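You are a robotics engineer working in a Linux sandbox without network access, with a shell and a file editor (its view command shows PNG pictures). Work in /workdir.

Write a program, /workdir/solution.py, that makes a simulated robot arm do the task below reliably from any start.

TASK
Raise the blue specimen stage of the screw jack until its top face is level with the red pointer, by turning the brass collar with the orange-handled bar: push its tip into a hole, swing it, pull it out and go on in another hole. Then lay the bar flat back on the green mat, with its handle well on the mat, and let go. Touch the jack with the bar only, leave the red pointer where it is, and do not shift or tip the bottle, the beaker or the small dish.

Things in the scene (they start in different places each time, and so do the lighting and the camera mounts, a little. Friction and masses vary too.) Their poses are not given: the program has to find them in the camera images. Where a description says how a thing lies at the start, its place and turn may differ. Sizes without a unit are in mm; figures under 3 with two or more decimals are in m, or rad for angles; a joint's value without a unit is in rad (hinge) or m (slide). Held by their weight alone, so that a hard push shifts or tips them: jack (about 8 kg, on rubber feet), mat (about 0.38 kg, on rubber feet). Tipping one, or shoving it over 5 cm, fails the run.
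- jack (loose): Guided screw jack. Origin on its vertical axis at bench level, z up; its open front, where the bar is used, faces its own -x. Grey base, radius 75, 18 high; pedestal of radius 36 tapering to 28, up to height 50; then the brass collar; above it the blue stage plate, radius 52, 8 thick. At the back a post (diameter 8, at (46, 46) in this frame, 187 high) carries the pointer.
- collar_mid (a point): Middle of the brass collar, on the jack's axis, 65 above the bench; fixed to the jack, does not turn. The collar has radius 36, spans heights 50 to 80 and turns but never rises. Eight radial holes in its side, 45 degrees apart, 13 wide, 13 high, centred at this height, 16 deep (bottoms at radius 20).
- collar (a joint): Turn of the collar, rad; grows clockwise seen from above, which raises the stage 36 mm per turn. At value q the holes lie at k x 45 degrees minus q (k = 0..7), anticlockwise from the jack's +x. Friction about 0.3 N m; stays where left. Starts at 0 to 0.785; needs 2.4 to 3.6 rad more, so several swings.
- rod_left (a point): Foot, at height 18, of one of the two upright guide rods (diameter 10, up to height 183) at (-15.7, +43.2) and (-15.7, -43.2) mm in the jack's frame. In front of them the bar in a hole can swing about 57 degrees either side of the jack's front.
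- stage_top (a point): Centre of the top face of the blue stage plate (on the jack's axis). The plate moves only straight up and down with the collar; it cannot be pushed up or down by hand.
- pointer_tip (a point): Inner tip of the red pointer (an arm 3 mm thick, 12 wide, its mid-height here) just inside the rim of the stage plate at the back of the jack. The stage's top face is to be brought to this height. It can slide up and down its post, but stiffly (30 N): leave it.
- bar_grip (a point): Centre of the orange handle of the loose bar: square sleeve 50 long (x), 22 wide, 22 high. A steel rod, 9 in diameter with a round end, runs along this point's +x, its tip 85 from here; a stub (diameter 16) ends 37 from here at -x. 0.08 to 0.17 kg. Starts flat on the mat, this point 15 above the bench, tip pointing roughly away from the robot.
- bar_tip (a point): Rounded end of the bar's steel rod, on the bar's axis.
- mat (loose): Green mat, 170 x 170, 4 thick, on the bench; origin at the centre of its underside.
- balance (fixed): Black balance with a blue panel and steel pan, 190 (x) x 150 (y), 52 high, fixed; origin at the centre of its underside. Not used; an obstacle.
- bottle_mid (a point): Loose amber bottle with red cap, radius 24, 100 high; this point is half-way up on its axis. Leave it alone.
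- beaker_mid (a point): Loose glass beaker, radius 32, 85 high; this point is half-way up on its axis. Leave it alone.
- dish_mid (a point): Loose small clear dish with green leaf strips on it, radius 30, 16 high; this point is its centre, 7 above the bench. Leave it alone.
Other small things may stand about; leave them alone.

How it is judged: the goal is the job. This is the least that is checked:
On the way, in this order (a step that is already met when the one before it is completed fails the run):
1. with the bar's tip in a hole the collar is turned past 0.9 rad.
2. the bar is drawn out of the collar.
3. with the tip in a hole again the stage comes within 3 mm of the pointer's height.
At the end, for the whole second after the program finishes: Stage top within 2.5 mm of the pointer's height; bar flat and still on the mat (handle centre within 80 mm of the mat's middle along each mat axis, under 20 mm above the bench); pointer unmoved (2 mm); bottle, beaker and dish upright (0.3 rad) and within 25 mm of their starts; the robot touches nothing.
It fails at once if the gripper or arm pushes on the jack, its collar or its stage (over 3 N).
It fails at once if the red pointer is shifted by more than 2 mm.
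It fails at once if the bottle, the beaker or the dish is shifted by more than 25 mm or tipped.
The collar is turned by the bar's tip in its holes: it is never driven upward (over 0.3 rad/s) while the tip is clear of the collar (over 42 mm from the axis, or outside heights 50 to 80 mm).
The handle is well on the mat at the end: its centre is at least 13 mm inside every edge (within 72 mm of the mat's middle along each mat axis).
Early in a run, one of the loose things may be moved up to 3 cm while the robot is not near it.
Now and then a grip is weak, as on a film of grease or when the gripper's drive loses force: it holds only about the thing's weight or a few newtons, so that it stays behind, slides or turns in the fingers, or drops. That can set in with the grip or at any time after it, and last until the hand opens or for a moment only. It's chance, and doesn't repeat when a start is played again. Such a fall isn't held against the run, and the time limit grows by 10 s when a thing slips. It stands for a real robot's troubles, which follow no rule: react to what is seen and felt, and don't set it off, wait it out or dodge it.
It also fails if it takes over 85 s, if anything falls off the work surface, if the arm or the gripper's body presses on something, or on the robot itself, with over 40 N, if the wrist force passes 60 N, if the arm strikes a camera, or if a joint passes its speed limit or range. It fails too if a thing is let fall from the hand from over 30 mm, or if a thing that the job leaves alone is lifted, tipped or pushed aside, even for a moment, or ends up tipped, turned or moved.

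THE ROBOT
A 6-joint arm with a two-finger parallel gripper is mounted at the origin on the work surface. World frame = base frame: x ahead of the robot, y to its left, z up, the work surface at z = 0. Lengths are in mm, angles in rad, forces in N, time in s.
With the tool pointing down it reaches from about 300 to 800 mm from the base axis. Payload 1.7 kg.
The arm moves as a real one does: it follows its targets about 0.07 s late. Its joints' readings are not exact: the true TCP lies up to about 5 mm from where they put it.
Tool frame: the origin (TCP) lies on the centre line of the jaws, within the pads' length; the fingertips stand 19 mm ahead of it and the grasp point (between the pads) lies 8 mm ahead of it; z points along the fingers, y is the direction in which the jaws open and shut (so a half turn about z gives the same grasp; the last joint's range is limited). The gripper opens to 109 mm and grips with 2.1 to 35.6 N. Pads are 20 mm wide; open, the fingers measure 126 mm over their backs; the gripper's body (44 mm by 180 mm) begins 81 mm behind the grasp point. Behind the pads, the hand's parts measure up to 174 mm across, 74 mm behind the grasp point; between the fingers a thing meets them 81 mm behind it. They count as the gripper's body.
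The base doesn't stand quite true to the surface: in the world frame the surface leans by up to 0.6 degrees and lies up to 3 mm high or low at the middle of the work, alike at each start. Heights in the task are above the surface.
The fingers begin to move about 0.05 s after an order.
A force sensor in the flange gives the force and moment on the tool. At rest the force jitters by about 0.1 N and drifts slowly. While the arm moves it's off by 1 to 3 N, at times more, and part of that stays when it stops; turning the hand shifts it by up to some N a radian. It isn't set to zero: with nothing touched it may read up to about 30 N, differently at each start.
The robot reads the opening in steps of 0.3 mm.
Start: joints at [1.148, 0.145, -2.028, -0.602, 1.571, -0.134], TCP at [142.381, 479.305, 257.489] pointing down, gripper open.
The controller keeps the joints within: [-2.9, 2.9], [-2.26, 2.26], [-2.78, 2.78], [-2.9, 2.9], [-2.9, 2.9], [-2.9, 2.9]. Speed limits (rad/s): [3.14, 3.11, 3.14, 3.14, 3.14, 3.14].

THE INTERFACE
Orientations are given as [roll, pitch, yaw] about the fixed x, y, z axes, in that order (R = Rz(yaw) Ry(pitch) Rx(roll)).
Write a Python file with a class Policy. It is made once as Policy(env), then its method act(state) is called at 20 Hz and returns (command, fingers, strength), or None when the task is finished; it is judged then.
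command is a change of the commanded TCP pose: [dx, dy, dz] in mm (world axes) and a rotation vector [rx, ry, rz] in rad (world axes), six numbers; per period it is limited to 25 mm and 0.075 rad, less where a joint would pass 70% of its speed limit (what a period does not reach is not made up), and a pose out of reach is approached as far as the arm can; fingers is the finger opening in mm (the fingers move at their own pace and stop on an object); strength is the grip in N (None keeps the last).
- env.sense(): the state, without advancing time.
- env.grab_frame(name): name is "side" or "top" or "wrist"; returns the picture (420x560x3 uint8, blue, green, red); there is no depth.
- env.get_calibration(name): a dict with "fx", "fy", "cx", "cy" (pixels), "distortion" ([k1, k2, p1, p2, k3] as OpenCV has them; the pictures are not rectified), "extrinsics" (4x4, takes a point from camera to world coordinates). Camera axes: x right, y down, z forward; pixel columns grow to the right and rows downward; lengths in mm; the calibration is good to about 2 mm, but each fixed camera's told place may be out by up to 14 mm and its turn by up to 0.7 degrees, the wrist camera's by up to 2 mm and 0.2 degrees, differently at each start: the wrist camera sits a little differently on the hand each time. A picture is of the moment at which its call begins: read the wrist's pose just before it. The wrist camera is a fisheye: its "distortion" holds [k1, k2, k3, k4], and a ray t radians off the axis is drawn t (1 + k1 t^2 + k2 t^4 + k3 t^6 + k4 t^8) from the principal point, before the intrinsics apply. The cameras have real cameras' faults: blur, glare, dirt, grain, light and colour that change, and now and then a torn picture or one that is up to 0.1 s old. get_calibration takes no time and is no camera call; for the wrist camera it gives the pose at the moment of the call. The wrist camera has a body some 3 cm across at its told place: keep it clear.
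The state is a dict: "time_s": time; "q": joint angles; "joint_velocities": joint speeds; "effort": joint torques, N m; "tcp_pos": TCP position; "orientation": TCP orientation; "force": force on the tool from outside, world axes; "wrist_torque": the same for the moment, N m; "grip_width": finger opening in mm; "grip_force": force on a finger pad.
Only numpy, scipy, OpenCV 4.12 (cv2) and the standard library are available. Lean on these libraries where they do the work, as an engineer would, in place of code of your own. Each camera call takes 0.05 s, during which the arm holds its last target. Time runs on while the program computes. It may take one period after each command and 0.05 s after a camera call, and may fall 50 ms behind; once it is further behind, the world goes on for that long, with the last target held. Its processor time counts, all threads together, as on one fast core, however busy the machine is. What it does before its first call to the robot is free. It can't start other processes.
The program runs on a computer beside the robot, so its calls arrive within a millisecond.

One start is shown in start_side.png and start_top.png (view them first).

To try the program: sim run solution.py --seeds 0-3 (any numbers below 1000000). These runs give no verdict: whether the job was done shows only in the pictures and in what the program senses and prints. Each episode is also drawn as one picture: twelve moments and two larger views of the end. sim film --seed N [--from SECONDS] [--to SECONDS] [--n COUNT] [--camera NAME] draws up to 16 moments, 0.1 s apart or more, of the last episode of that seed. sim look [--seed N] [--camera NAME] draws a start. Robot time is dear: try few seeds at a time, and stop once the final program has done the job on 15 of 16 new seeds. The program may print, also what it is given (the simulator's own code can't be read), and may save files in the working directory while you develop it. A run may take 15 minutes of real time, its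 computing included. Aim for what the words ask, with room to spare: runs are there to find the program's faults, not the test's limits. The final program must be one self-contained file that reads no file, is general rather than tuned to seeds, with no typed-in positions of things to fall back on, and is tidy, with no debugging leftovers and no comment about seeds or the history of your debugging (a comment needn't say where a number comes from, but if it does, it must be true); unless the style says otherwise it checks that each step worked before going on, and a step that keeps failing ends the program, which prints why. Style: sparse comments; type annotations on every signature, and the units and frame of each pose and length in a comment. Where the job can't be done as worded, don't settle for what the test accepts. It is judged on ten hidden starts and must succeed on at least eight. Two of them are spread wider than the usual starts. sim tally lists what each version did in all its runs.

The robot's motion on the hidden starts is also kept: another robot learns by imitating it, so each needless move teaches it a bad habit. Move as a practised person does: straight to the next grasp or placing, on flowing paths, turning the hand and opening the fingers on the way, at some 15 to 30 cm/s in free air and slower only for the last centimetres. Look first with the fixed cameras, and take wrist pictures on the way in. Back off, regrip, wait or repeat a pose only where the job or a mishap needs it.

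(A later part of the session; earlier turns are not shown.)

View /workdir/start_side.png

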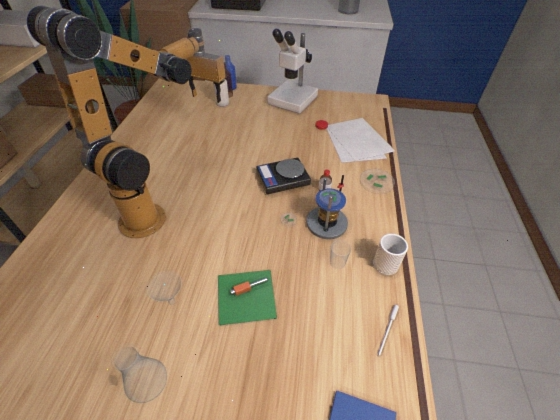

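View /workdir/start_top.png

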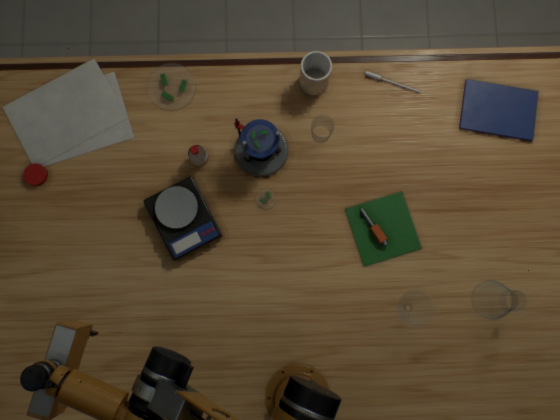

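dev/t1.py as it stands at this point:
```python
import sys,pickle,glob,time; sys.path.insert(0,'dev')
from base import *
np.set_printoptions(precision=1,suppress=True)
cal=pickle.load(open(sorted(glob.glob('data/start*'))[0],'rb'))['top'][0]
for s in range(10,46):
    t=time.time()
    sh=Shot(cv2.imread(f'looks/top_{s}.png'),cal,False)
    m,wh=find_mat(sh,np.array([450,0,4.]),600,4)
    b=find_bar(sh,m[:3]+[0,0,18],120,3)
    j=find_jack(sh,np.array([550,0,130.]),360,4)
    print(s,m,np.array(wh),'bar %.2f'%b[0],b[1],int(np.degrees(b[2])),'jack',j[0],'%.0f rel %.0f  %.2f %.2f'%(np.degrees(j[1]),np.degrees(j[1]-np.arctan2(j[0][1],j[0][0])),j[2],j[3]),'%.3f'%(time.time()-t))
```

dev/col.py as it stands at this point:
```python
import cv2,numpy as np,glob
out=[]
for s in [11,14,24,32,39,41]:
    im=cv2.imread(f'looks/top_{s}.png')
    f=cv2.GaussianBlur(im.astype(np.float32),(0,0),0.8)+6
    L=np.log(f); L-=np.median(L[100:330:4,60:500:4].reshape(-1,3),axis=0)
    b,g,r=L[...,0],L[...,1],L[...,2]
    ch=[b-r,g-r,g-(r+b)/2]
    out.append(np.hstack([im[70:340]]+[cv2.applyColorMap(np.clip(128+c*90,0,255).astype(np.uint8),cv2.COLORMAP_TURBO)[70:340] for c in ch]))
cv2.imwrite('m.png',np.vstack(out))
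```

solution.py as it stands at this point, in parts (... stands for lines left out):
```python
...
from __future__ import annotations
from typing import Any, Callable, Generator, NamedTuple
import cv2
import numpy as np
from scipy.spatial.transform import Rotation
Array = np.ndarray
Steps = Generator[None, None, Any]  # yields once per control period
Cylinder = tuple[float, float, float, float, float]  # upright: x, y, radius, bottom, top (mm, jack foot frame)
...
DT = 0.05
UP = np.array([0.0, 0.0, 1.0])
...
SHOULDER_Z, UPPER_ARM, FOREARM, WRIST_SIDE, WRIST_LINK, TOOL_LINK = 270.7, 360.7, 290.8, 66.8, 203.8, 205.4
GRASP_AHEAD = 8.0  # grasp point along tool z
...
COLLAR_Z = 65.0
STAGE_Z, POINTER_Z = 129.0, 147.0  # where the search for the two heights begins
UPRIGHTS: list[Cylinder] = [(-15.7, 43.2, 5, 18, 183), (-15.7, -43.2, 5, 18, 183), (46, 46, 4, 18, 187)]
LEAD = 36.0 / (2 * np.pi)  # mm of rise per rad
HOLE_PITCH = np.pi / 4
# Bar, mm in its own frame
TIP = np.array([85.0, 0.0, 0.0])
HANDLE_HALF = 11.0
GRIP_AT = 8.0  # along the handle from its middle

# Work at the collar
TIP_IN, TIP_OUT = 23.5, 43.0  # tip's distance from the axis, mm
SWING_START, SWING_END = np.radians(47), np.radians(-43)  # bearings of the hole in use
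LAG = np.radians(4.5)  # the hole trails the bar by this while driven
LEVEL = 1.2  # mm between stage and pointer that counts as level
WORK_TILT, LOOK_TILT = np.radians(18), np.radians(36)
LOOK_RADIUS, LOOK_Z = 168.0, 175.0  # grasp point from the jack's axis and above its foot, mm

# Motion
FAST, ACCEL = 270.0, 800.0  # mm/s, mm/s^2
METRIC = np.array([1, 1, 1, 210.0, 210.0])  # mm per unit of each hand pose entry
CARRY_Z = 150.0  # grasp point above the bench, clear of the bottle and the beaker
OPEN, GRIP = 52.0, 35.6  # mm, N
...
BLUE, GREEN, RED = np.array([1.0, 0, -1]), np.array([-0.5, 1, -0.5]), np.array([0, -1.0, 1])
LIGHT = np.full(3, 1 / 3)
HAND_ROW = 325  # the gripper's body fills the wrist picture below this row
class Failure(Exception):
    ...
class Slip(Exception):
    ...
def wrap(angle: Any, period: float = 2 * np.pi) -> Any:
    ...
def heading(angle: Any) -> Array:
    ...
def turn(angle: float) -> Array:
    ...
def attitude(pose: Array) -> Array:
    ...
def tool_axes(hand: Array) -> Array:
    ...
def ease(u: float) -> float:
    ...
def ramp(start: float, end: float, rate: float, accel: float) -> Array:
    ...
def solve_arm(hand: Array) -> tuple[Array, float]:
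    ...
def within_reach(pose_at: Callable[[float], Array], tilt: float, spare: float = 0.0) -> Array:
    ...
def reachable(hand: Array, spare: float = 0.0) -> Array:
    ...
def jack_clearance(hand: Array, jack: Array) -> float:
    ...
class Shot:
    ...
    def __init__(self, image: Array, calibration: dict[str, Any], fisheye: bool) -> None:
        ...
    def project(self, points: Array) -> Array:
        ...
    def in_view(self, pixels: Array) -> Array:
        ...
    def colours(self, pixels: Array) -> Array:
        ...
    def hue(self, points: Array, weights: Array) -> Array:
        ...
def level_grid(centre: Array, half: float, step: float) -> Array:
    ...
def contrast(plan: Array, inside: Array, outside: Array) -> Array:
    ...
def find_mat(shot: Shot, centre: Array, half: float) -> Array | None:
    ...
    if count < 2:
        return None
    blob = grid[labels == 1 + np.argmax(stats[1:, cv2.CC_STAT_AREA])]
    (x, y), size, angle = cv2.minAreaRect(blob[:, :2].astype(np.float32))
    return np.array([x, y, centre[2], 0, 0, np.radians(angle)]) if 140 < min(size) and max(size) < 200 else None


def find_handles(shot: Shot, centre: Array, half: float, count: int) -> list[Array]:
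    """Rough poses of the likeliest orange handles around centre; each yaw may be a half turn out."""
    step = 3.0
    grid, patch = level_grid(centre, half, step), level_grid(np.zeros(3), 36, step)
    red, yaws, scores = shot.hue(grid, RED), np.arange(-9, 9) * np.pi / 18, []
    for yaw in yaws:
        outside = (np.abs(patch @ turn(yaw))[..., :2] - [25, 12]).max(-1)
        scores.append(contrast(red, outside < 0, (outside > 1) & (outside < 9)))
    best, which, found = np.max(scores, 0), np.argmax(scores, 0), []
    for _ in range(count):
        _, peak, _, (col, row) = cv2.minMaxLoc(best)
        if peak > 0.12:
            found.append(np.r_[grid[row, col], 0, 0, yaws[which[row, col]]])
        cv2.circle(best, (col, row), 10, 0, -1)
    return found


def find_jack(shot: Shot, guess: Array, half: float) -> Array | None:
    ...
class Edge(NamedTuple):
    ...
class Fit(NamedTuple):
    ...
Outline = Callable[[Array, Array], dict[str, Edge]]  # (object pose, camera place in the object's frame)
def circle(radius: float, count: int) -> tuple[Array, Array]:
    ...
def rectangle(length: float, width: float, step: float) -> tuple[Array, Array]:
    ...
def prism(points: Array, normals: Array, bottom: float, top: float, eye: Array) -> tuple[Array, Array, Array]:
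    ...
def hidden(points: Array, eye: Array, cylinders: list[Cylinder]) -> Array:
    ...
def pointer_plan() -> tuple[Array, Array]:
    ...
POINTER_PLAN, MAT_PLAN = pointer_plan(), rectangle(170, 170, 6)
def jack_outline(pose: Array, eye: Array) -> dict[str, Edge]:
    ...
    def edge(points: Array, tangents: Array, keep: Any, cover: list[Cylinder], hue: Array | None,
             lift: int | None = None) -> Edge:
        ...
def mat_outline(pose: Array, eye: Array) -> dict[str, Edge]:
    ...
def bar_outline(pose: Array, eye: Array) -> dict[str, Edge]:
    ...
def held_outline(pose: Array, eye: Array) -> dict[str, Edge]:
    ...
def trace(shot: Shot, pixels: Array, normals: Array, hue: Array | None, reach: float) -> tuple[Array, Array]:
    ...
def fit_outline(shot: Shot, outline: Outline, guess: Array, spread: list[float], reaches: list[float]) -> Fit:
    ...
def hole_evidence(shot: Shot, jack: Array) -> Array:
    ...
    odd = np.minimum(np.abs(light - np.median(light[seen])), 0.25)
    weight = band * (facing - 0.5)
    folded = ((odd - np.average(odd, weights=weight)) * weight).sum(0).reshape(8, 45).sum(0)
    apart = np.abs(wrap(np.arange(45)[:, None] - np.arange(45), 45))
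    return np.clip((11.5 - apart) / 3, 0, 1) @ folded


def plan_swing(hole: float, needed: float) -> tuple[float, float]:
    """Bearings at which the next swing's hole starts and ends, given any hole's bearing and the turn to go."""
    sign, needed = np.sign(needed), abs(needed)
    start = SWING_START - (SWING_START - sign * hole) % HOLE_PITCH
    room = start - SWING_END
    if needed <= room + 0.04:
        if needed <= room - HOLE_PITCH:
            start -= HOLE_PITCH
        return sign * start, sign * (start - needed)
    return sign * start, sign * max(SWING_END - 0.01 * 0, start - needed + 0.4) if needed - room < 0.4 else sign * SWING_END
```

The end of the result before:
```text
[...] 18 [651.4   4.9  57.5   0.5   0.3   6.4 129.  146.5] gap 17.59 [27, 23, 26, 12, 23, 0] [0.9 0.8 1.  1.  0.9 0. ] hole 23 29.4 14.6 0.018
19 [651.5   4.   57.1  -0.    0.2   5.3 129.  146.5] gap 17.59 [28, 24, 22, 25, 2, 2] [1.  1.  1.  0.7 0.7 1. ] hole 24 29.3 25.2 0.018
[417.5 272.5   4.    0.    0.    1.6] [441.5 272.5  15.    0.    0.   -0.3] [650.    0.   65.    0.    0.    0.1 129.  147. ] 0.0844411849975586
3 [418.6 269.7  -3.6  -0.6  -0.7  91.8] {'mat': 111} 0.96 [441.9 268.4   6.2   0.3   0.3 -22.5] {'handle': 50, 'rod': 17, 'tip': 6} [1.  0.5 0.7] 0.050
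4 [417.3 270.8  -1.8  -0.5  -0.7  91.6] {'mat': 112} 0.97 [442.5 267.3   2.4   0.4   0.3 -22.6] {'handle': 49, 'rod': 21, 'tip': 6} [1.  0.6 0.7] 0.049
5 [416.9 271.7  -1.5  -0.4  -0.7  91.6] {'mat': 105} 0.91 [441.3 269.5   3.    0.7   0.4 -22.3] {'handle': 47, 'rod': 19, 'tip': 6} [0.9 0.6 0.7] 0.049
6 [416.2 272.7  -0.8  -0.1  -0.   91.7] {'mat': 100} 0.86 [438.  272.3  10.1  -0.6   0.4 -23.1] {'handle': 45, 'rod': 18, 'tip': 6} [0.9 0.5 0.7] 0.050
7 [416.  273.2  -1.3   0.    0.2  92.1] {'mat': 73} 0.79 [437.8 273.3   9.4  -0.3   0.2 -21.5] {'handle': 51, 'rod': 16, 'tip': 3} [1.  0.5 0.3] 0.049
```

```bash
cd /workdir; python3 - <<'E'
s=open('solution.py').read()
s=s[:s.index('def plan_swing')]
s=s.replace('''    """Rough poses of the likeliest orange handles around centre; each yaw may be a half turn out."""''','''    """Rough poses of the likeliest orange handles within half (mm) of centre and at its height."""''')
s=s.replace('''        if peak > 0.12:
            found.append(np.r_[grid[row, col], 0, 0, yaws[which[row, col]]])
''','''        if peak > 0.12:
            ends = yaws[which[row, col]] + np.array([0, np.pi])
            found.append(np.r_[grid[row, col], 0, 0, max(ends, key=lambda yaw: rod_contrast(shot, grid[row, col], yaw))])
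''')
s=s.replace('''def find_handles(''','''def rod_contrast(shot: Shot, handle: Array, yaw: float) -> float:
    """How much a rod-wide strip leading from the handle along yaw differs in hue from both its flanks."""
    along, across = np.meshgrid(np.arange(40.0, 76.0, 3), np.arange(-18.0, 19.0, 3))
    points = handle + along[..., None] * heading(yaw) + across[..., None] * heading(yaw + np.pi / 2)
    profile = np.stack([shot.hue(points, weights).mean(1) for weights in (BLUE, GREEN)], 1)
    left, right = profile[3:-3] - profile[:-6], profile[3:-3] - profile[6:]
    return float((left * right).sum(1).max())


def find_handles(''')
s+='''def plan_swing(hole: float, needed: float) -> tuple[float, float]:
    """Bearings at which the next swing's hole starts and ends, given any hole's bearing and the turn to go."""
    sign, needed = np.sign(needed), abs(needed)
    start = SWING_START - (SWING_START - sign * hole) % HOLE_PITCH
    room = start - SWING_END
    if needed > room + 0.04:
        return sign * start, sign * (start - min(room, needed - 0.4))  # leave the last swing a fair length
    if needed <= room - HOLE_PITCH:
        start -= HOLE_PITCH
    return sign * start, sign * (start - needed)


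def beyond(value: Array, dead: float) -> Array:
    return value - np.clip(value, -dead, dead)


# ---------------------------------------------------------------- behaviour

class Policy:
    def __init__(self, env: Any) -> None:
        self.env = env
        self.state: dict[str, Any] = {}
        self.forces: list[Array] = []
        self.steps = self.run()
        self.hand = self.sent = np.zeros(5)  # hand pose: wanted, and last commanded
        self.velocity = np.zeros(5)  # of the hand pose, scaled by METRIC, mm/s
        self.fingers, self.strength = OPEN, GRIP
        self.mat, self.bar, self.jack = np.zeros(6), np.zeros(6), np.zeros(8)  # object poses
        self.tilt = WORK_TILT  # hand tilt at which the held bar is level
        self.held = np.zeros(6)  # bar's pose with the hand at the origin, at yaw 0 and at self.tilt
        self.holding = self.watching = self.done = False
        self.weak = 0  # periods in a row with a bad grip
        self.hole = 0.0  # bearing of one of the holes
        self.needed = 0.0  # collar turn to go, rad
        self.engaged: float | None = None  # bearing of the hole the tip is in
        self.lift = 0.0  # felt height of the holes above the seen one, mm

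    def act(self, state: dict[str, Any]) -> tuple[Array, float, float] | None:
        self.state = state
        self.forces = self.forces[-3:] + [np.asarray(state["force"])]
        try:
            next(self.steps)
        except StopIteration:
            return None
        except Failure as why:
            print(f"Stopped: {why}")
            return None
        return self.command(), self.fingers, self.strength

    def run(self) -> Steps:
        yield from self.survey()
        for _ in range(8):
            try:
                if not self.holding:
                    yield from self.pick_up()
                if not self.done:
                    yield from self.level_stage()
                yield from self.lay_down()
                if (yield from self.rests_on_mat()):
                    return
            except Slip as why:
                print(f"{self.state['time_s']:.1f} s: {why}")
                yield from self.recover()
        raise Failure("the bar keeps slipping")

    # ---- motion

    def command(self) -> Array:
        """The step towards the wanted hand pose, kept within what the controller takes in one period."""
        step = reachable(self.hand) - self.sent
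        joints = solve_arm(self.sent + step)[0] - solve_arm(self.sent)[0]
        goal = self.sent + step / max(1, np.abs(joints).max() / 0.095, np.linalg.norm(step[:3]) / 22,
                                      np.linalg.norm(step[3:]) / 0.072)
        old, new = tool_axes(self.sent), tool_axes(goal)
        shift = goal[:3] - self.sent[:3] - GRASP_AHEAD * (new - old)[:, 2]
        self.sent = goal
        return np.r_[shift, Rotation.from_matrix(new @ old.T).as_rotvec()]

    def measured(self) -> Array:
        """Hand pose by the joint readings."""
        _, pitch, yaw = self.state["orientation"]
        pose = np.r_[self.state["tcp_pos"], self.sent[3] + wrap(yaw - self.sent[3]), -pitch]
        pose[:3] += GRASP_AHEAD * tool_axes(pose)[:, 2]
        return pose

    def gripping_firmly(self) -> bool:
        return self.state["grip_force"] > 0.6 * GRIP and abs(self.state["grip_width"] - 2 * HANDLE_HALF) < 3

    def tick(self, count: int = 1) -> Steps:
        for _ in range(count):
            yield
            self.weak = 0 if self.gripping_firmly() else self.weak + 1
            if self.holding and (self.state["grip_width"] < 4 or self.watching and self.weak >= 2):
                raise Slip(f"grip {self.state['grip_force']:.0f} N at {self.state['grip_width']:.0f} mm")

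    def move(self, path: list[Array], speed: float = FAST, blend: float = 30.0, leave: float = 0.0,
             stop: Callable[[], bool] = lambda: False) -> Steps:
        """Steer through hand poses, rounding corners by blend (mm); come to rest, or return leave (mm) early."""
        path = list(path)
        while not stop():
            offset = (path[0] - self.hand) * METRIC
            distance = np.linalg.norm(offset)
            if len(path) > 1 and distance < blend:
                path.pop(0)
                continue
            if len(path) == 1 and distance <= max(leave, 0.05):
                self.velocity *= leave > 0
                return True
            to_go = distance + np.linalg.norm(np.diff(path, axis=0) * METRIC, axis=1).sum()
            limit = speed if leave else min(speed, np.sqrt(1.2 * ACCEL * to_go), to_go / DT)
            change = offset / distance * limit - self.velocity
            self.velocity += change / max(1, np.linalg.norm(change) / (ACCEL * DT))
            self.hand = self.hand + self.velocity * DT / METRIC
            yield from self.tick()
        self.velocity *= 0
        return False

    def brake(self) -> Steps:
        while (speed := np.linalg.norm(self.velocity)) > 1:
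            self.velocity *= max(0, 1 - 2 * ACCEL * DT / speed)
            self.hand = self.hand + self.velocity * DT / METRIC
            yield

    def descend(self, goal: Array, speed: float, limit: float) -> Steps:
        """Move to goal unless the upward force grows by limit (N); return whether goal was reached."""
        rest = np.mean(self.forces, 0)[2]
        arrived = yield from self.move([goal], speed, stop=lambda: self.forces[-1][2] - rest > limit)
        if not arrived:
            self.hand = np.r_[self.hand[:2], self.measured()[2] + 0.5, self.hand[3:]]
        return arrived

    def at_height(self, pose: Array, height: float) -> Array:
        """The hand pose with its grasp point height (mm) above the bench."""
        return np.r_[pose[:2], self.mat[2] - 4 + height, pose[3:]]

    def around_jack(self, bearing: float, radius: float, height: float, tilt: float) -> Array:
        """Hand pose facing the jack, its grasp point radius (mm) from the axis and height (mm) above the foot."""
        yaw = self.jack[5] + bearing
        return np.r_[self.jack[:3] - radius * heading(yaw) + (height - COLLAR_Z) * UP, yaw, tilt]

    def polar(self, pose: Array) -> tuple[float, float]:
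        """Bearing and distance (mm) of a pose from the jack's axis."""
        dx, dy = self.jack[:2] - pose[:2]
        return wrap(np.arctan2(dy, dx) - self.jack[5]), np.hypot(dx, dy)

    def tip_at(self, bearing: float, radius: float, aside: float = 0.0) -> Array:
        """Hand pose that has the bar point at the axis, its tip radius (mm) from it and aside (mm) to the left."""
        yaw = self.jack[5] + bearing
        tip = self.jack[:3] + turn(yaw) @ [-radius, aside, self.lift]
        in_tool = (self.held[:3] + attitude(self.held) @ TIP) @ tool_axes(np.r_[0, 0, 0, 0, self.tilt])
        return within_reach(lambda tilt: np.r_[tip - tool_axes(np.r_[tip, yaw, tilt]) @ in_tool, yaw, tilt], self.tilt)

    def past_jack(self, goal: Array) -> list[Array]:
        """Waypoints for the empty hand to goal, above the jack if the way leads past it."""
        here, there, jack = (np.arctan2(p[1], p[0]) for p in (self.hand, goal, self.jack))
        if (here - jack) * (there - jack) > 0 or np.linalg.norm((goal - self.hand)[:2]) < 250:
            return [goal]
        middle = self.hand + (goal - self.hand) * (jack - here) / (there - here)
        middle[:3] = max(np.hypot(*middle[:2]), 410) * heading(jack)
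        return [self.at_height(middle, 255), goal]

    # ---- seeing

    def shoot(self, camera: str = "wrist") -> Shot:
        self.state = self.env.sense()
        calibration = self.env.get_calibration(camera)
        return Shot(self.env.grab_frame(camera), calibration, camera == "wrist")

    def survey(self) -> Steps:
        """Find the mat, the bar and the jack from above, anywhere in the arm's reach."""
        self.hand = self.sent = self.measured()
        for _ in range(5):
            shot = self.shoot("top")
            mat = find_mat(shot, np.array([400.0, 0, 4]), 650)
            bars = [] if mat is None else find_handles(shot, mat[:3] + HANDLE_HALF * UP, 120, 1)
            jack = find_jack(shot, np.array([550, 0, COLLAR_Z, 0, 0, 0, STAGE_Z, POINTER_Z]), 380)
            if bars and jack is not None:
                self.mat, self.bar, self.jack = mat, bars[0], jack
                return
            yield from self.tick(3)
        raise Failure("the top camera does not show the mat, the bar and the jack")

    def on_mat(self, pose: Array, margin: float) -> bool:
        return np.abs((pose[:3] - self.mat[:3]) @ turn(self.mat[5]))[:2].max() < 85 - margin

    def see_bar(self, half: float, count: int = 1) -> bool:
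        """Update the loose bar's pose, and the mat's if it lies there, looking within half (mm) of the last one."""
        shot, fits, mat = self.shoot(), [], self.mat
        for guess in find_handles(shot, self.bar[:3], half, count):
            spread = [6, 6, 15, 0.01, 0.15, 0.2]
            if self.on_mat(guess, -20):
                shifted = self.mat + np.r_[(guess - self.bar)[:2] * (count == 1), 0, 0, 0, 0]
                fit = fit_outline(shot, mat_outline, shifted, [20, 20, 8, 0.006, 0.006, 0.1], [24, 8, 2.5])
                if fit.hits["mat"] >= 35 and fit.share["mat"] > 0.5:
                    mat = fit.pose * [1, 1, 1, 0, 0, 1]
                    if np.abs((guess[:3] - mat[:3]) @ turn(mat[5]))[:2].max() < 80:
                        guess[2], spread = mat[2] + HANDLE_HALF, [6, 6, 0.05, 0.005, 0.002, 0.2]
            fits.append(fit_outline(shot, bar_outline, guess, spread, [9, 4, 2.5]))
        fits = [fit for fit in fits if fit.hits["handle"] >= 24 and fit.hits["rod"] + fit.hits["tip"] >= 8]
        if fits:
            self.bar, self.mat = max(fits, key=lambda fit: sum(fit.hits.values())).pose, mat
        return bool(fits)

    def search_bar(self) -> Steps:
        """Look for the bar from higher up, around where it was last known."""
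        spot = self.bar.copy()
        yield from self.move([self.at_height(self.hand, 230)], leave=40)
        for ahead, aside in [(0, 0), (-110, 0), (0, 150), (0, -150), (110, 0)]:
            yaw = np.clip(self.hand[3], -1.0, 1.0)
            self.bar = np.r_[spot[:2] + (turn(yaw) @ [ahead, aside, 0])[:2], self.mat[2] + HANDLE_HALF, 0, 0, yaw]
            view = self.bar[:3] - 60 * heading(yaw)
            view[:2] *= max(1, 370 / np.hypot(*view[:2]))
            yield from self.move([self.at_height(np.r_[view, yaw, 0.15], 230)])
            yield from self.tick(2)
            if self.see_bar(180, 3):
                return
        raise Failure("the bar is nowhere in sight")

    def see_held_bar(self, shot: Shot) -> bool:
        """Update the bar's pose in the hand; return whether it still sits as it was gripped."""
        hand = self.measured()
        frame = tool_axes(hand) @ tool_axes(np.r_[0, 0, 0, 0, self.tilt]).T
        offset = np.r_[0, self.tilt - hand[4], hand[3]]
        guess = np.r_[hand[:3] + frame @ self.held[:3], self.held[3:] + offset]
        fit = fit_outline(shot, held_outline, guess, [2, 2, 0.3, 0.002, 0.02, 0.01], [9, 4, 2.5])
        held = np.r_[(fit.pose[:3] - hand[:3]) @ frame, fit.pose[3:] - offset]
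        if fit.hits["handle"] < 5 or fit.hits["rod"] + fit.hits["tip"] < 12:
            return False
        self.held = held
        return abs(held[0] + GRIP_AT) < 7 and abs(held[4]) < 0.1

    # ---- taking and laying the bar

    def grasp_pose(self, yaw: float, tilt: float, back: float) -> Array:
        """Hand pose on the loose bar's handle, fingertips just off the ground, or back (mm) up the tool axis."""
        height = 2.5 + 11 * np.cos(tilt) + 10 * abs(np.sin(tilt)) - HANDLE_HALF
        pose = np.r_[self.bar[:3] + GRIP_AT * heading(yaw) + height * UP, yaw, tilt]
        pose[:3] -= back * tool_axes(pose)[:, 2]
        return pose

    def choose_grasp(self) -> tuple[float, float]:
        """The hand's yaw relative to the bar (0, or a half turn) and its tilt."""
        front = [self.around_jack(bearing, TIP_OUT + TIP[0] - GRIP_AT, 70, WORK_TILT) for bearing in (-0.4, 0, 0.4)]
        best = max(min(reachable(pose, 5)[4] for pose in front), 0.0)
        azimuth = np.arctan2(self.bar[1], self.bar[0])
        for flip in (0, np.pi):
            relative = wrap(self.bar[5] + flip - azimuth)
            for tilt in (best, best / 2, 0.0, 0.45, -0.2):
                poses = [self.grasp_pose(azimuth + relative, tilt, back) for back in (0, 40, 80, 125)]
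                if abs(relative) < 2.4 and all(solve_arm(p)[1] >= 0 and jack_clearance(p, self.jack) > 8 for p in poses):
                    return azimuth + relative - self.bar[5], tilt
        raise Failure("the bar lies where the hand cannot get at it")

    def reach_for_bar(self) -> Steps:
        """Come down around the handle, taking pictures on the way; return whether the bar was seen."""
        flip, self.tilt = self.choose_grasp()
        yaw, seen = self.bar[5] + flip, []
        close_by = np.linalg.norm(self.hand[:3] - self.bar[:3]) < 90
        for back, speed in [(60, 120), (45, 100)] if close_by else [(120, FAST), (70, 180), (35, 120)]:
            goal = self.grasp_pose(yaw, self.tilt, back)
            yield from self.move(self.past_jack(goal), speed, blend=80, leave=back / 5)
            if self.see_bar(66 if not seen else 45):
                yaw += wrap(self.bar[5] - yaw, np.pi)
                seen.append(np.r_[self.bar[:5], yaw, self.mat])
        for _ in range(4):
            if len(seen) >= 2 and np.sort(np.linalg.norm(np.array(seen)[:, :3] - np.median(seen, 0)[:3], axis=1))[1] < 2:
                break
            yield from self.move([self.grasp_pose(yaw, self.tilt, 45)], 120)
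            yield from self.tick(2)
            if self.see_bar(66):
                yaw += wrap(self.bar[5] - yaw, np.pi)
                seen = seen[-2:] + [np.r_[self.bar[:5], yaw, self.mat]]
        else:
            return False
        middle = np.median(seen, 0)
        self.bar[:3], self.mat, yaw = middle[:3], middle[6:], middle[5]
        yield from self.move([self.grasp_pose(yaw, self.tilt, 12)], 90, leave=4)
        if not (yield from self.descend(self.grasp_pose(yaw, self.tilt, 0), 40, 3.5)):
            self.hand[2] += 2
        return True

    def pick_up(self) -> Steps:
        """End with the bar gripped level, tip ahead; one that lay askew is first put straight on the mat."""
        for _ in range(5):
            if not (yield from self.reach_for_bar()):
                yield from self.search_bar()
                continue
            self.fingers, self.strength = 0.0, GRIP
            for _ in range(16):
                yield from self.tick()
                if self.state["grip_force"] > 0.6 * GRIP:
                    break
            yield from self.tick()
            hand = self.measured()
            self.held = np.r_[(self.bar[:3] - hand[:3]) @ turn(hand[3]) * [1, 0, 1], 0, 0, 0]
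            self.holding = self.watching = True
            if not self.gripping_firmly():
                raise Slip("the grip on the handle is not firm")
            backwards = abs(wrap(self.bar[5] - hand[3])) > np.pi / 2
            level = abs(self.bar[4]) < 0.06 and self.bar[2] < self.mat[2] + HANDLE_HALF + 4
            if self.polar(self.bar)[1] < 150:  # the rod may be in a hole or under the collar
                level, away = False, heading(self.bar[5]) * -25 * (self.polar(self.bar[:3] + TIP[0] * heading(self.bar[5]))[1] < 60)
                yield from self.move([self.hand + np.r_[away + 5 * UP, 0, 0]], 60, leave=2)
            if level and not backwards:
                return
            yield from self.lay_down(askew=True, yaw=np.copysign(1.6, hand[3]) if backwards else None)
            self.bar[5] += np.pi * backwards
        raise Failure("the bar cannot be gripped")

    def lay_down(self, askew: bool = False, yaw: float | None = None) -> Steps:
        """Put the bar on the mat, let go and rise a little; an askew bar is let turn flat in the fingers."""
        yaw = np.clip(self.hand[3], -1.1, 1.1) if yaw is None else yaw
        self.bar = np.r_[self.mat[:3] - 15 * heading(yaw) + HANDLE_HALF * UP, 0, 0, yaw]
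        if self.on_mat(self.hand, 25) and self.hand[2] < self.mat[2] + 110:
            yaw = self.hand[3]
            self.bar = np.r_[self.hand[:2] - GRIP_AT * heading(yaw)[:2], self.bar[2], 0, 0, yaw]
            way = []
        else:
            height = CARRY_Z + 50 * askew
            way = [self.at_height(self.hand, height)] * int(self.hand[2] < self.mat[2] + height - 40)
            way.append(self.at_height(self.grasp_pose(yaw, self.tilt, 0), height))
        goal = self.grasp_pose(yaw, self.tilt, 0)
        if not askew:
            goal[2] = self.bar[2] - self.held[2]
        gap = min(70 if askew else 12, max(self.hand[2] - goal[2], 0)) if not way else 70 if askew else 12
        yield from self.move(way + [goal + np.r_[gap * UP, 0, 0]], blend=45)
        self.watching = False
        if not (yield from self.descend(goal, 60 if askew else 35, 3)) and self.hand[2] > goal[2] + 2:
            self.strength = 5.0
            goal[:3] -= 0.5 * (self.hand[2] - goal[2]) * heading(yaw)
            yield from self.descend(goal, 40, 12)
        self.holding, self.fingers, self.strength = False, OPEN, GRIP
        for _ in range(12):
            yield from self.tick()
            if self.state["grip_width"] > 36:
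                break
        yield from self.move([self.hand - np.r_[60 * tool_axes(self.hand)[:, 2], 0, 0]], 200)

    def rests_on_mat(self) -> Steps:
        for _ in range(3):
            yield from self.tick(2)
            if self.see_bar(66):
                break
        else:
            yield from self.search_bar()
        return self.on_mat(self.bar, 22)

    def recover(self) -> Steps:
        """After a slip: carry on if the bar is as it was, else put it down or find where it fell."""
        self.watching = False
        try:
            yield from self.brake()
            if self.engaged is not None:
                yield from self.move([self.tip_at(self.engaged, TIP_OUT + 5)], 50)
            self.engaged = None
            yield from self.tick()
            if self.gripping_firmly() and self.see_held_bar(self.shoot()):
                self.watching = True
                return
            if self.polar(self.hand)[1] < 140:
                yield from self.move([self.around_jack(self.polar(self.hand)[0], 150, 100, self.tilt)], 150, leave=15)
            yield from self.lay_down(askew=True)
        except Slip:
            self.holding, self.engaged, self.fingers, self.strength = False, None, OPEN, GRIP
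            self.bar[:2] = self.measured()[:2]
            yield from self.brake()
            yield from self.search_bar()

    # ---- turning the collar

    def look_pose(self, bearing: float) -> Array:
        return self.around_jack(bearing, LOOK_RADIUS, LOOK_Z, LOOK_TILT)

    def look_bearing(self, start: Array, end: Array) -> float:
        """Where, on the way from start to end, the hand can tilt enough to see the pointer."""
        def detour(bearing: float) -> float:
            pose = self.look_pose(bearing)
            way = np.linalg.norm((pose - start)[:2]) + np.linalg.norm((pose - end)[:2])
            return way + 10 * max(0, 12 - solve_arm(pose)[1])
        return min(np.radians(np.arange(-100, 101, 5)), key=detour)

    def stairway(self, look: float, hole: float) -> list[Array]:
        """Waypoints from the look pose at one bearing down towards the hole at another, ends left out."""
        way = []
        for u in np.linspace(0, 1, int(abs(hole - look) / 0.35) + 3)[1:]:
            bearing = look + u * (hole - look)
            height = max(LOOK_Z + u * (95 - LOOK_Z), np.interp(abs(bearing), [0.85, 1.0], [0, CARRY_Z]))
            way.append(reachable(self.around_jack(bearing, LOOK_RADIUS - 26 * u, height, LOOK_TILT + u * (self.tilt - LOOK_TILT))))
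        return way

    def look_at_jack(self, bound_for: Array) -> Steps:
        """Pass a viewpoint on the way to bound_for and measure the jack, its holes and the turn to go."""
        bearing = self.look_bearing(self.hand, bound_for)
        here, distance = self.polar(self.hand)
        if distance < 150 and self.hand[2] < self.jack[2] + 40:
            way = self.stairway(bearing, here)[::-1]
        else:
            way = [self.at_height(self.hand, CARRY_Z)] * int(self.hand[2] < self.mat[2] + CARRY_Z - 45)
        poses, evidence = [], np.zeros(45)
        for attempt, (speed, leave) in enumerate([(FAST, 55), (160, 30), (110, 12)] + [(110, 0)] * 6):
            yield from self.move(way + [self.look_pose(bearing)], speed, blend=45, leave=leave)
            yield from self.tick(0 if leave else 2)
            way, shot = [], self.shoot()
            guess = find_jack(shot, self.jack, 120)
            if guess is None:
                continue
            fit = fit_outline(shot, jack_outline, guess, [15, 15, 10, 0.012, 0.012, 0.15, 4, 4], [9, 5, 2.5])
            if fit.hits.get("stage", 0) < 25 or fit.hits["collar"] + fit.hits["pedestal"] < 12:
                continue
            self.jack[:3] = fit.pose[:3]
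            if fit.hits["pointer"] >= 12 and fit.share["pointer"] > 0.55:
                self.jack[5:] = fit.pose[5:]
                poses.append(fit.pose)
                evidence += hole_evidence(shot, fit.pose)
            gaps = np.array([pose[7] - pose[6] for pose in poses])
            if attempt >= 2 and len(poses) >= 2 and np.sort(np.abs(gaps - np.median(gaps)))[1] < 0.5:
                self.jack[5:] = np.median(poses, 0)[5:]
                self.needed, self.hole = np.median(gaps) / LEAD, np.radians(evidence.argmax())
                return bearing, evidence
        raise Failure("the stage and the pointer cannot be made out")

    def take_aim(self, evidence: Array) -> Steps:
        """At rest before a hole: refine the jack's place and the holes' bearing, and check the bar."""
        for _ in range(3):
            yield from self.tick(2)
            shot = self.shoot()
            if self.see_held_bar(shot):
                break
        else:
            raise Slip("the bar has moved in the fingers")
        fit = fit_outline(shot, jack_outline, self.jack, [5, 5, 3, 0.008, 0.008, 0.01, 0.1, 0.1], [10, 5, 2.5])
        if fit.hits["collar"] + fit.hits["pedestal"] >= 12 and sum(fit.hits.values()) >= 40:
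            self.jack[:3] = fit.pose[:3]
            evidence = evidence + hole_evidence(shot, fit.pose)
        return wrap(np.radians(evidence.argmax()) - self.hole, HOLE_PITCH)

    def insert(self, bearing: float) -> Steps:
        """Push the tip in, giving way to side forces; return the bearing it ends at, or None if it stays out."""
        rest, aside, speed, radius = np.mean(self.forces, 0), 0.0, 0.0, TIP_OUT
        start = self.hand - self.tip_at(bearing, radius)
        self.engaged = bearing
        for count in range(1, 45):
            force = (self.forces[-1] - rest) @ turn(self.jack[5] + bearing)
            give = np.clip(0.07 * beyond(force[1:], 1.5), -0.4, 0.4)
            aside, self.lift = aside + give[0], self.lift + give[1]
            speed = min(speed + 12, 40 * np.clip(1 + beyond(force[0], 1.5) / 6, -0.3, 1))
            radius = max(radius - speed * DT, TIP_IN)
            self.hand = self.tip_at(bearing, radius, aside) + start * (1 - ease(count / 4))
            yield from self.tick()
            if radius == TIP_IN or radius < TIP_IN + 3 and speed < 5:
                return bearing - aside / 30
        yield from self.move([self.tip_at(bearing, TIP_OUT, aside)], 60)
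        self.engaged = None
        return None

    def swing(self, start: float, end: float) -> Steps:
        """Drive the hole from one bearing to another and draw the bar out."""
        rest, radius, lag = np.mean(self.forces, 0), TIP_IN, LAG * np.sign(end - start)
        for bearing in ramp(start, end + lag, 1.0, 3.0):
            force = (self.forces[-1] - rest) @ turn(self.jack[5] + bearing)
            if np.linalg.norm(force) > 35:
                raise Failure("the collar is jammed")
            give = np.clip(0.04 * beyond(force, 6), -0.3, 0.3)
            radius, self.lift = np.clip(radius - give[0], TIP_IN, TIP_IN + 4), self.lift + give[2]
            self.hand, self.engaged = self.tip_at(bearing, radius), bearing - lag
            yield from self.tick()
        yield from self.tick(2)
        yield from self.move([self.tip_at(end, TIP_IN + 3), self.tip_at(end, TIP_OUT + 3)], 70, blend=4, leave=6)
        self.engaged = None

    def level_stage(self) -> Steps:
        """Measure, swing as often as needed, and measure again on the way to the mat."""
        bound_for, misses = self.around_jack(SWING_START / 2, 120, COLLAR_Z, 0), 0
        for _ in range(4):
            look, evidence = yield from self.look_at_jack(bound_for)
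            if abs(self.needed) * LEAD < LEVEL:
                self.done = True
                return
            start, _ = plan_swing(self.hole, self.needed)
            way = self.stairway(look, start)
            while abs(self.needed) > 0.05:
                yield from self.move(way + [self.tip_at(start, TIP_OUT)], blend=22)
                error = yield from self.take_aim(evidence)
                way, start = [], start + error
                self.hole = start
                if abs(error) > 0.07:
                    start, _ = plan_swing(self.hole, self.needed)
                    yield from self.move([self.tip_at(start, TIP_OUT)])
                entered = yield from self.insert(start)
                if entered is None:
                    misses += 1
                    if misses > 5:
                        raise Failure("the tip finds no hole")
                    self.lift = [4.0, -4.0, 0.0][(misses - 1) % 3]
                    continue
                end = np.clip(entered - self.needed, *sorted([plan_swing(start + SWING_START * 0, self.needed)[1], entered]))
                yield from self.swing(entered, end)
                self.needed, self.hole = self.needed - (entered - end), end
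                self.jack[6] += (entered - end) * LEAD
                evidence = 25 * np.cos(8 * (np.radians(np.arange(45)) - end))
                start, _ = plan_swing(self.hole, self.needed)
                way = [self.tip_at(b, TIP_OUT + 3) for b in np.linspace(end, start, int(abs(start - end) / 0.25) + 2)[1:-1]]
            bound_for = self.mat
        raise Failure("the stage does not come level with the pointer")
'''
s=s.replace('''def plan_swing(hole: float, needed: float) -> tuple[float, float]:
    """Bearings at which the next swing's hole starts and ends, given any hole's bearing and the turn to go."""
    sign, needed = np.sign(needed), abs(needed)
    start = SWING_START - (SWING_START - sign * hole) % HOLE_PITCH
    room = start - SWING_END
    if needed > room + 0.04:
        return sign * start, sign * (start - min(room, needed - 0.4))  # leave the last swing a fair length
    if needed <= room - HOLE_PITCH:
        start -= HOLE_PITCH
    return sign * start, sign * (start - needed)
''','''def swing_start(hole: float, needed: float) -> float:
    """Bearing of the hole to use next, given any hole's bearing and the clockwise turn to go."""
    sign = np.copysign(1, needed)
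    start = SWING_START - (SWING_START - sign * hole) % HOLE_PITCH
    return sign * (start - HOLE_PITCH * (abs(needed) <= start - HOLE_PITCH - SWING_END))


def swing_end(start: float, needed: float) -> float:
    """Bearing to drive that hole to; a swing that cannot finish leaves the last one a fair length."""
    sign = np.copysign(1, needed)
    room = sign * start - SWING_END
    return start - (needed if abs(needed) <= room + 0.06 else sign * min(room, abs(needed) - 0.4))
''')
s=s.replace("start, _ = plan_swing(","start = swing_start(")
s=s.replace("np.clip(entered - self.needed, *sorted([plan_swing(start + SWING_START * 0, self.needed)[1], entered]))","swing_end(entered, self.needed)")
s=s.replace("SWING_START, SWING_END = np.radians(47), np.radians(-43)","SWING_START, SWING_END = np.radians(47), np.radians(-44)")
s=s.replace('''                if abs(error) > 0.07:
                    start = swing_start(self.hole, self.needed)
''','''                if abs(error) > 0.07:
                    start -= HOLE_PITCH * np.sign(start) * (abs(start) > SWING_START + 0.08)
''')
open('solution.py','w').write(s)
E
cat > dev/wrap.py <<'E'

import pickle as _pk, time as _tm, sys as _sys
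np.set_printoptions(precision=1,suppress=True,linewidth=200)
_Base=Policy; _fit=fit_outline; _FITS=[]
_D=np.array([1,1,1,57.3,57.3,57.3,1,1])
def fit_outline(shot,outline,guess,spread,reaches):
    f=_fit(shot,outline,guess,spread,reaches); _FITS.append((getattr(shot,'k',-1),outline.__name__,guess.copy(),f.pose.copy(),f.hits,f.share)); return f
class Policy(_Base):
    def __init__(s,env):
        super().__init__(env); s.log=[]; s.im=[]; s.tag=''
        for n in ['pick_up','lay_down','look_at_jack','take_aim','insert','swing','recover','search_bar','rests_on_mat']: s.deco(n)
    def deco(s,n):
        f=getattr(s,n)
        def g(*a,**k):
            old=s.tag; s.tag=n; s.t0=t0=s.state['time_s']
            try: r=yield from f(*a,**k)
            finally: s.tag=old
            x=''
            if n=='look_at_jack': x='at %.0f jack %s gap %.2f hole %.0f'%(r[0]*57.3,s.jack*_D,s.needed*LEAD,s.hole*57.3)
            if n=='take_aim': x='err %.1f jack %s held %s'%(r*57.3,s.jack[:3],s.held*_D[:6])
            if n=='insert': x='%.1f -> %s lift %.1f'%(a[0]*57.3,None if r is None else round(r*57.3,1),s.lift)
            if n=='swing': x='%.1f -> %.1f lift %.1f'%(a[0]*57.3,a[1]*57.3,s.lift)
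            if n in('pick_up','search_bar','rests_on_mat'): x='bar %s mat %s held %s tilt %.0f %s'%(s.bar*_D[:6],s.mat[:3],s.held[:3],s.tilt*57.3,r)
            print('%5.1f-%5.1f %s %s'%(t0,s.state['time_s'],n,x)); return r
        setattr(s,n,g)
    def shoot(s,camera='wrist'):
        s.state=s.env.sense(); c=s.env.get_calibration(camera); im=s.env.grab_frame(camera)
        s.im.append((camera,s.tag,s.state,c,im)); sh=Shot(im,c,camera=='wrist'); sh.k=len(s.im)-1; return sh
    def act(s,st):
        try: r=super().act(st)
        except Exception:
            import traceback; print(traceback.format_exc()); r=None
        s.log.append(dict(st,cmd=s.sent.copy(),tag=s.tag,jack=s.jack.copy(),held=s.held.copy(),tilt=s.tilt))
        if r is None or len(s.log)%400==0:
            if not hasattr(s,'fn'): s.fn='data/r_%d_%d.pkl'%(_tm.time(),s.jack[0])
            _pk.dump((s.log,s.im,_FITS),open(s.fn,'wb'))
            if r is None: print(s.fn)
        return r if r is None else s.hook(r)
    def hook(s,r): return r
E
cat > dev/t4.py <<'E'
import sys,pickle,glob,time; sys.path.insert(0,'.')
from solution import *
np.set_printoptions(precision=0,suppress=True)
cal=pickle.load(open(sorted(glob.glob('data/start*'))[0],'rb'))['top'][0]
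for s in range(10,46):
    shot=Shot(cv2.imread(f'looks/top_{s}.png'),cal,False)
    mat = find_mat(shot, np.array([400.0, 0, 4]), 650); b=find_handles(shot, mat[:3] + HANDLE_HALF * UP, 120, 1)[0]
    j= find_jack(shot, np.array([550, 0, COLLAR_Z, 0, 0, 0, STAGE_Z, POINTER_Z]), 380)
    g=level_grid(np.r_[j[:2],95],220,3); r=cv2.GaussianBlur(shot.hue(g,RED-GREEN),(0,0),2); d=np.linalg.norm(g[...,:2]-j[:2],axis=2); r[(d<110)|(d>220)]=-9
    c=g.reshape(-1,3)[r.argmax()]; l=(c-b[:3])@turn(b[5]); e=(c-j[:3])@turn(j[5])
    print(s,b[:2],int(np.degrees(wrap(b[5]))),'%.2f %.2f'%(rod_contrast(shot,b[:3],b[5]),rod_contrast(shot,b[:3],b[5]+np.pi)),j[:2],int(np.degrees(j[5])),'cap in bar',l[:2],'from mat %.0f'%np.linalg.norm(c[:2]-mat[:2]),'bearing %.0f r %.0f'%(np.degrees(np.arctan2(-e[1],-e[0])),np.hypot(*e[:2])))
E
python3 dev/t4.py
```

```text
10 [ 479. -405.] 0 0.18 0.00 [600. -55.] -12 cap in bar [115. 182.] from mat 225 bearing 100 r 168
11 [501. 157.] 0 0.09 0.00 [670. -25.] -14 cap in bar [208.  -8.] from mat 263 bearing -89 r 178
12 [549. 443.] -40 0.09 0.00 [500. 125.] -14 cap in bar [ 111. -111.] from mat 146 bearing -96 r 174
13 [507. 367.] 40 0.04 0.00 [610.  25.] -7 cap in bar [ -30. -206.] from mat 191 bearing -85 r 165
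14 [ 547. -276.] 59 0.08 0.00 [715. -75.] 11 cap in bar [367.  91.] from mat 412 bearing -80 r 174
15 [ 520. -474.] 29 0.04 -0.00 [650.  10.] -14 cap in bar [493. 451.] from mat 625 bearing -100 r 169
16 [ 400. -208.] -9 0.10 0.00 [655.  10.] 0 cap in bar [211.  79.] from mat 237 bearing 79 r 180
17 [ 543. -346.] -40 0.24 0.00 [680. -25.] -4 cap in bar [-22. 189.] from mat 174 bearing 82 r 165
18 [501. 343.] 0 0.18 0.00 [ 550. -100.] -12 cap in bar [ -50. -584.] from mat 592 bearing 67 r 172
19 [ 554. -244.] 29 0.07 0.00 [520. 155.] -14 cap in bar [ 44. 259.] from mat 305 bearing 84 r 163
20 [556. 395.] -29 0.19 0.00 [540.  60.] 4 cap in bar [  19. -179.] from mat 198 bearing -76 r 180
21 [ 542. -345.] 40 0.08 0.00 [530. -45.] -11 cap in bar [  5. 179.] from mat 159 bearing 69 r 187
22 [449. 260.] -20 0.13 0.00 [675. -10.] 8 cap in bar [ 369. -335.] from mat 506 bearing 84 r 171
23 [ 490. -450.] 0 0.17 0.00 [705. -75.] -14 cap in bar [190. 216.] from mat 246 bearing 96 r 161
24 [ 448. -233.] 20 0.18 0.00 [ 610. -110.] -1 cap in bar [214. 235.] from mat 377 bearing -75 r 176
25 [510. 255.] -49 0.02 0.00 [665.  40.] 18 cap in bar [111.  50.] from mat 170 bearing -92 r 168
26 [541. 427.] -20 0.14 0.00 [ 580. -150.] 8 cap in bar [ 330. -660.] from mat 705 bearing 98 r 162
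27 [620. 228.] 9 0.11 0.00 [705. -95.] -7 cap in bar [  57. -165.] from mat 199 bearing -83 r 171
28 [447. 376.] 29 0.14 -0.00 [570.  50.] -16 cap in bar [-186. -467.] from mat 547 bearing 89 r 178
29 [ 530. -281.] -40 0.26 0.00 [620.  60.] -3 cap in bar [-85. 167.] from mat 153 bearing 76 r 166
30 [ 420. -417.] 0 0.08 -0.00 [550. -95.] 6 cap in bar [178. 151.] from mat 233 bearing 100 r 178
31 [ 490. -260.] -40 0.22 -0.00 [540.  50.] 8 cap in bar [-47. 149.] from mat 165 bearing 85 r 165
32 [ 588. -311.] -20 0.20 0.00 [690.  70.] -5 cap in bar [ -0. 230.] from mat 258 bearing 87 r 167
33 [432. 302.] 29 0.28 0.00 [705. -15.] -9 cap in bar [ 173. -264.] from mat 292 bearing -84 r 174
34 [492. 295.] -20 0.20 0.00 [555.  15.] 3 cap in bar [112. -88.] from mat 169 bearing -97 r 159
35 [401. 384.] 9 0.16 0.00 [555.  65.] 21 cap in bar [  23. -169.] from mat 176 bearing -78 r 186
36 [ 366. -294.] -9 0.17 0.01 [620. 100.] -4 cap in bar [185. 262.] from mat 264 bearing 85 r 170
37 [428. 254.] 0 0.11 -0.00 [525. -80.] 9 cap in bar [  43. -172.] from mat 149 bearing -81 r 171
38 [472. 280.] -49 0.03 0.00 [575.  -5.] 4 cap in bar [ 407. -243.] from mat 523 bearing 78 r 185
39 [ 440. -272.] 40 0.04 -0.00 [685. -35.] -6 cap in bar [209. -77.] from mat 253 bearing 83 r 166
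40 [ 446. -405.] 49 0.07 -0.00 [670.  10.] -10 cap in bar [589. 210.] from mat 670 bearing -78 r 171
41 [435. 369.] 40 0.11 0.00 [570.  70.] 13 cap in bar [ -48. -146.] from mat 151 bearing -76 r 174
42 [586. 284.] 20 0.24 0.00 [660. -70.] 5 cap in bar [  -8. -186.] from mat 210 bearing -89 r 178
43 [ 419. -370.] 40 0.14 -0.00 [ 600. -100.] 11 cap in bar [383. 245.] from mat 449 bearing -86 r 171
44 [422. 437.] 0 0.06 0.00 [550.  25.] 22 cap in bar [ 173. -583.] from mat 612 bearing 83 r 177
45 [454. 337.] 29 0.12 0.00 [670.  35.] 12 cap in bar [ -70. -512.] from mat 518 bearing 71 r 178
```

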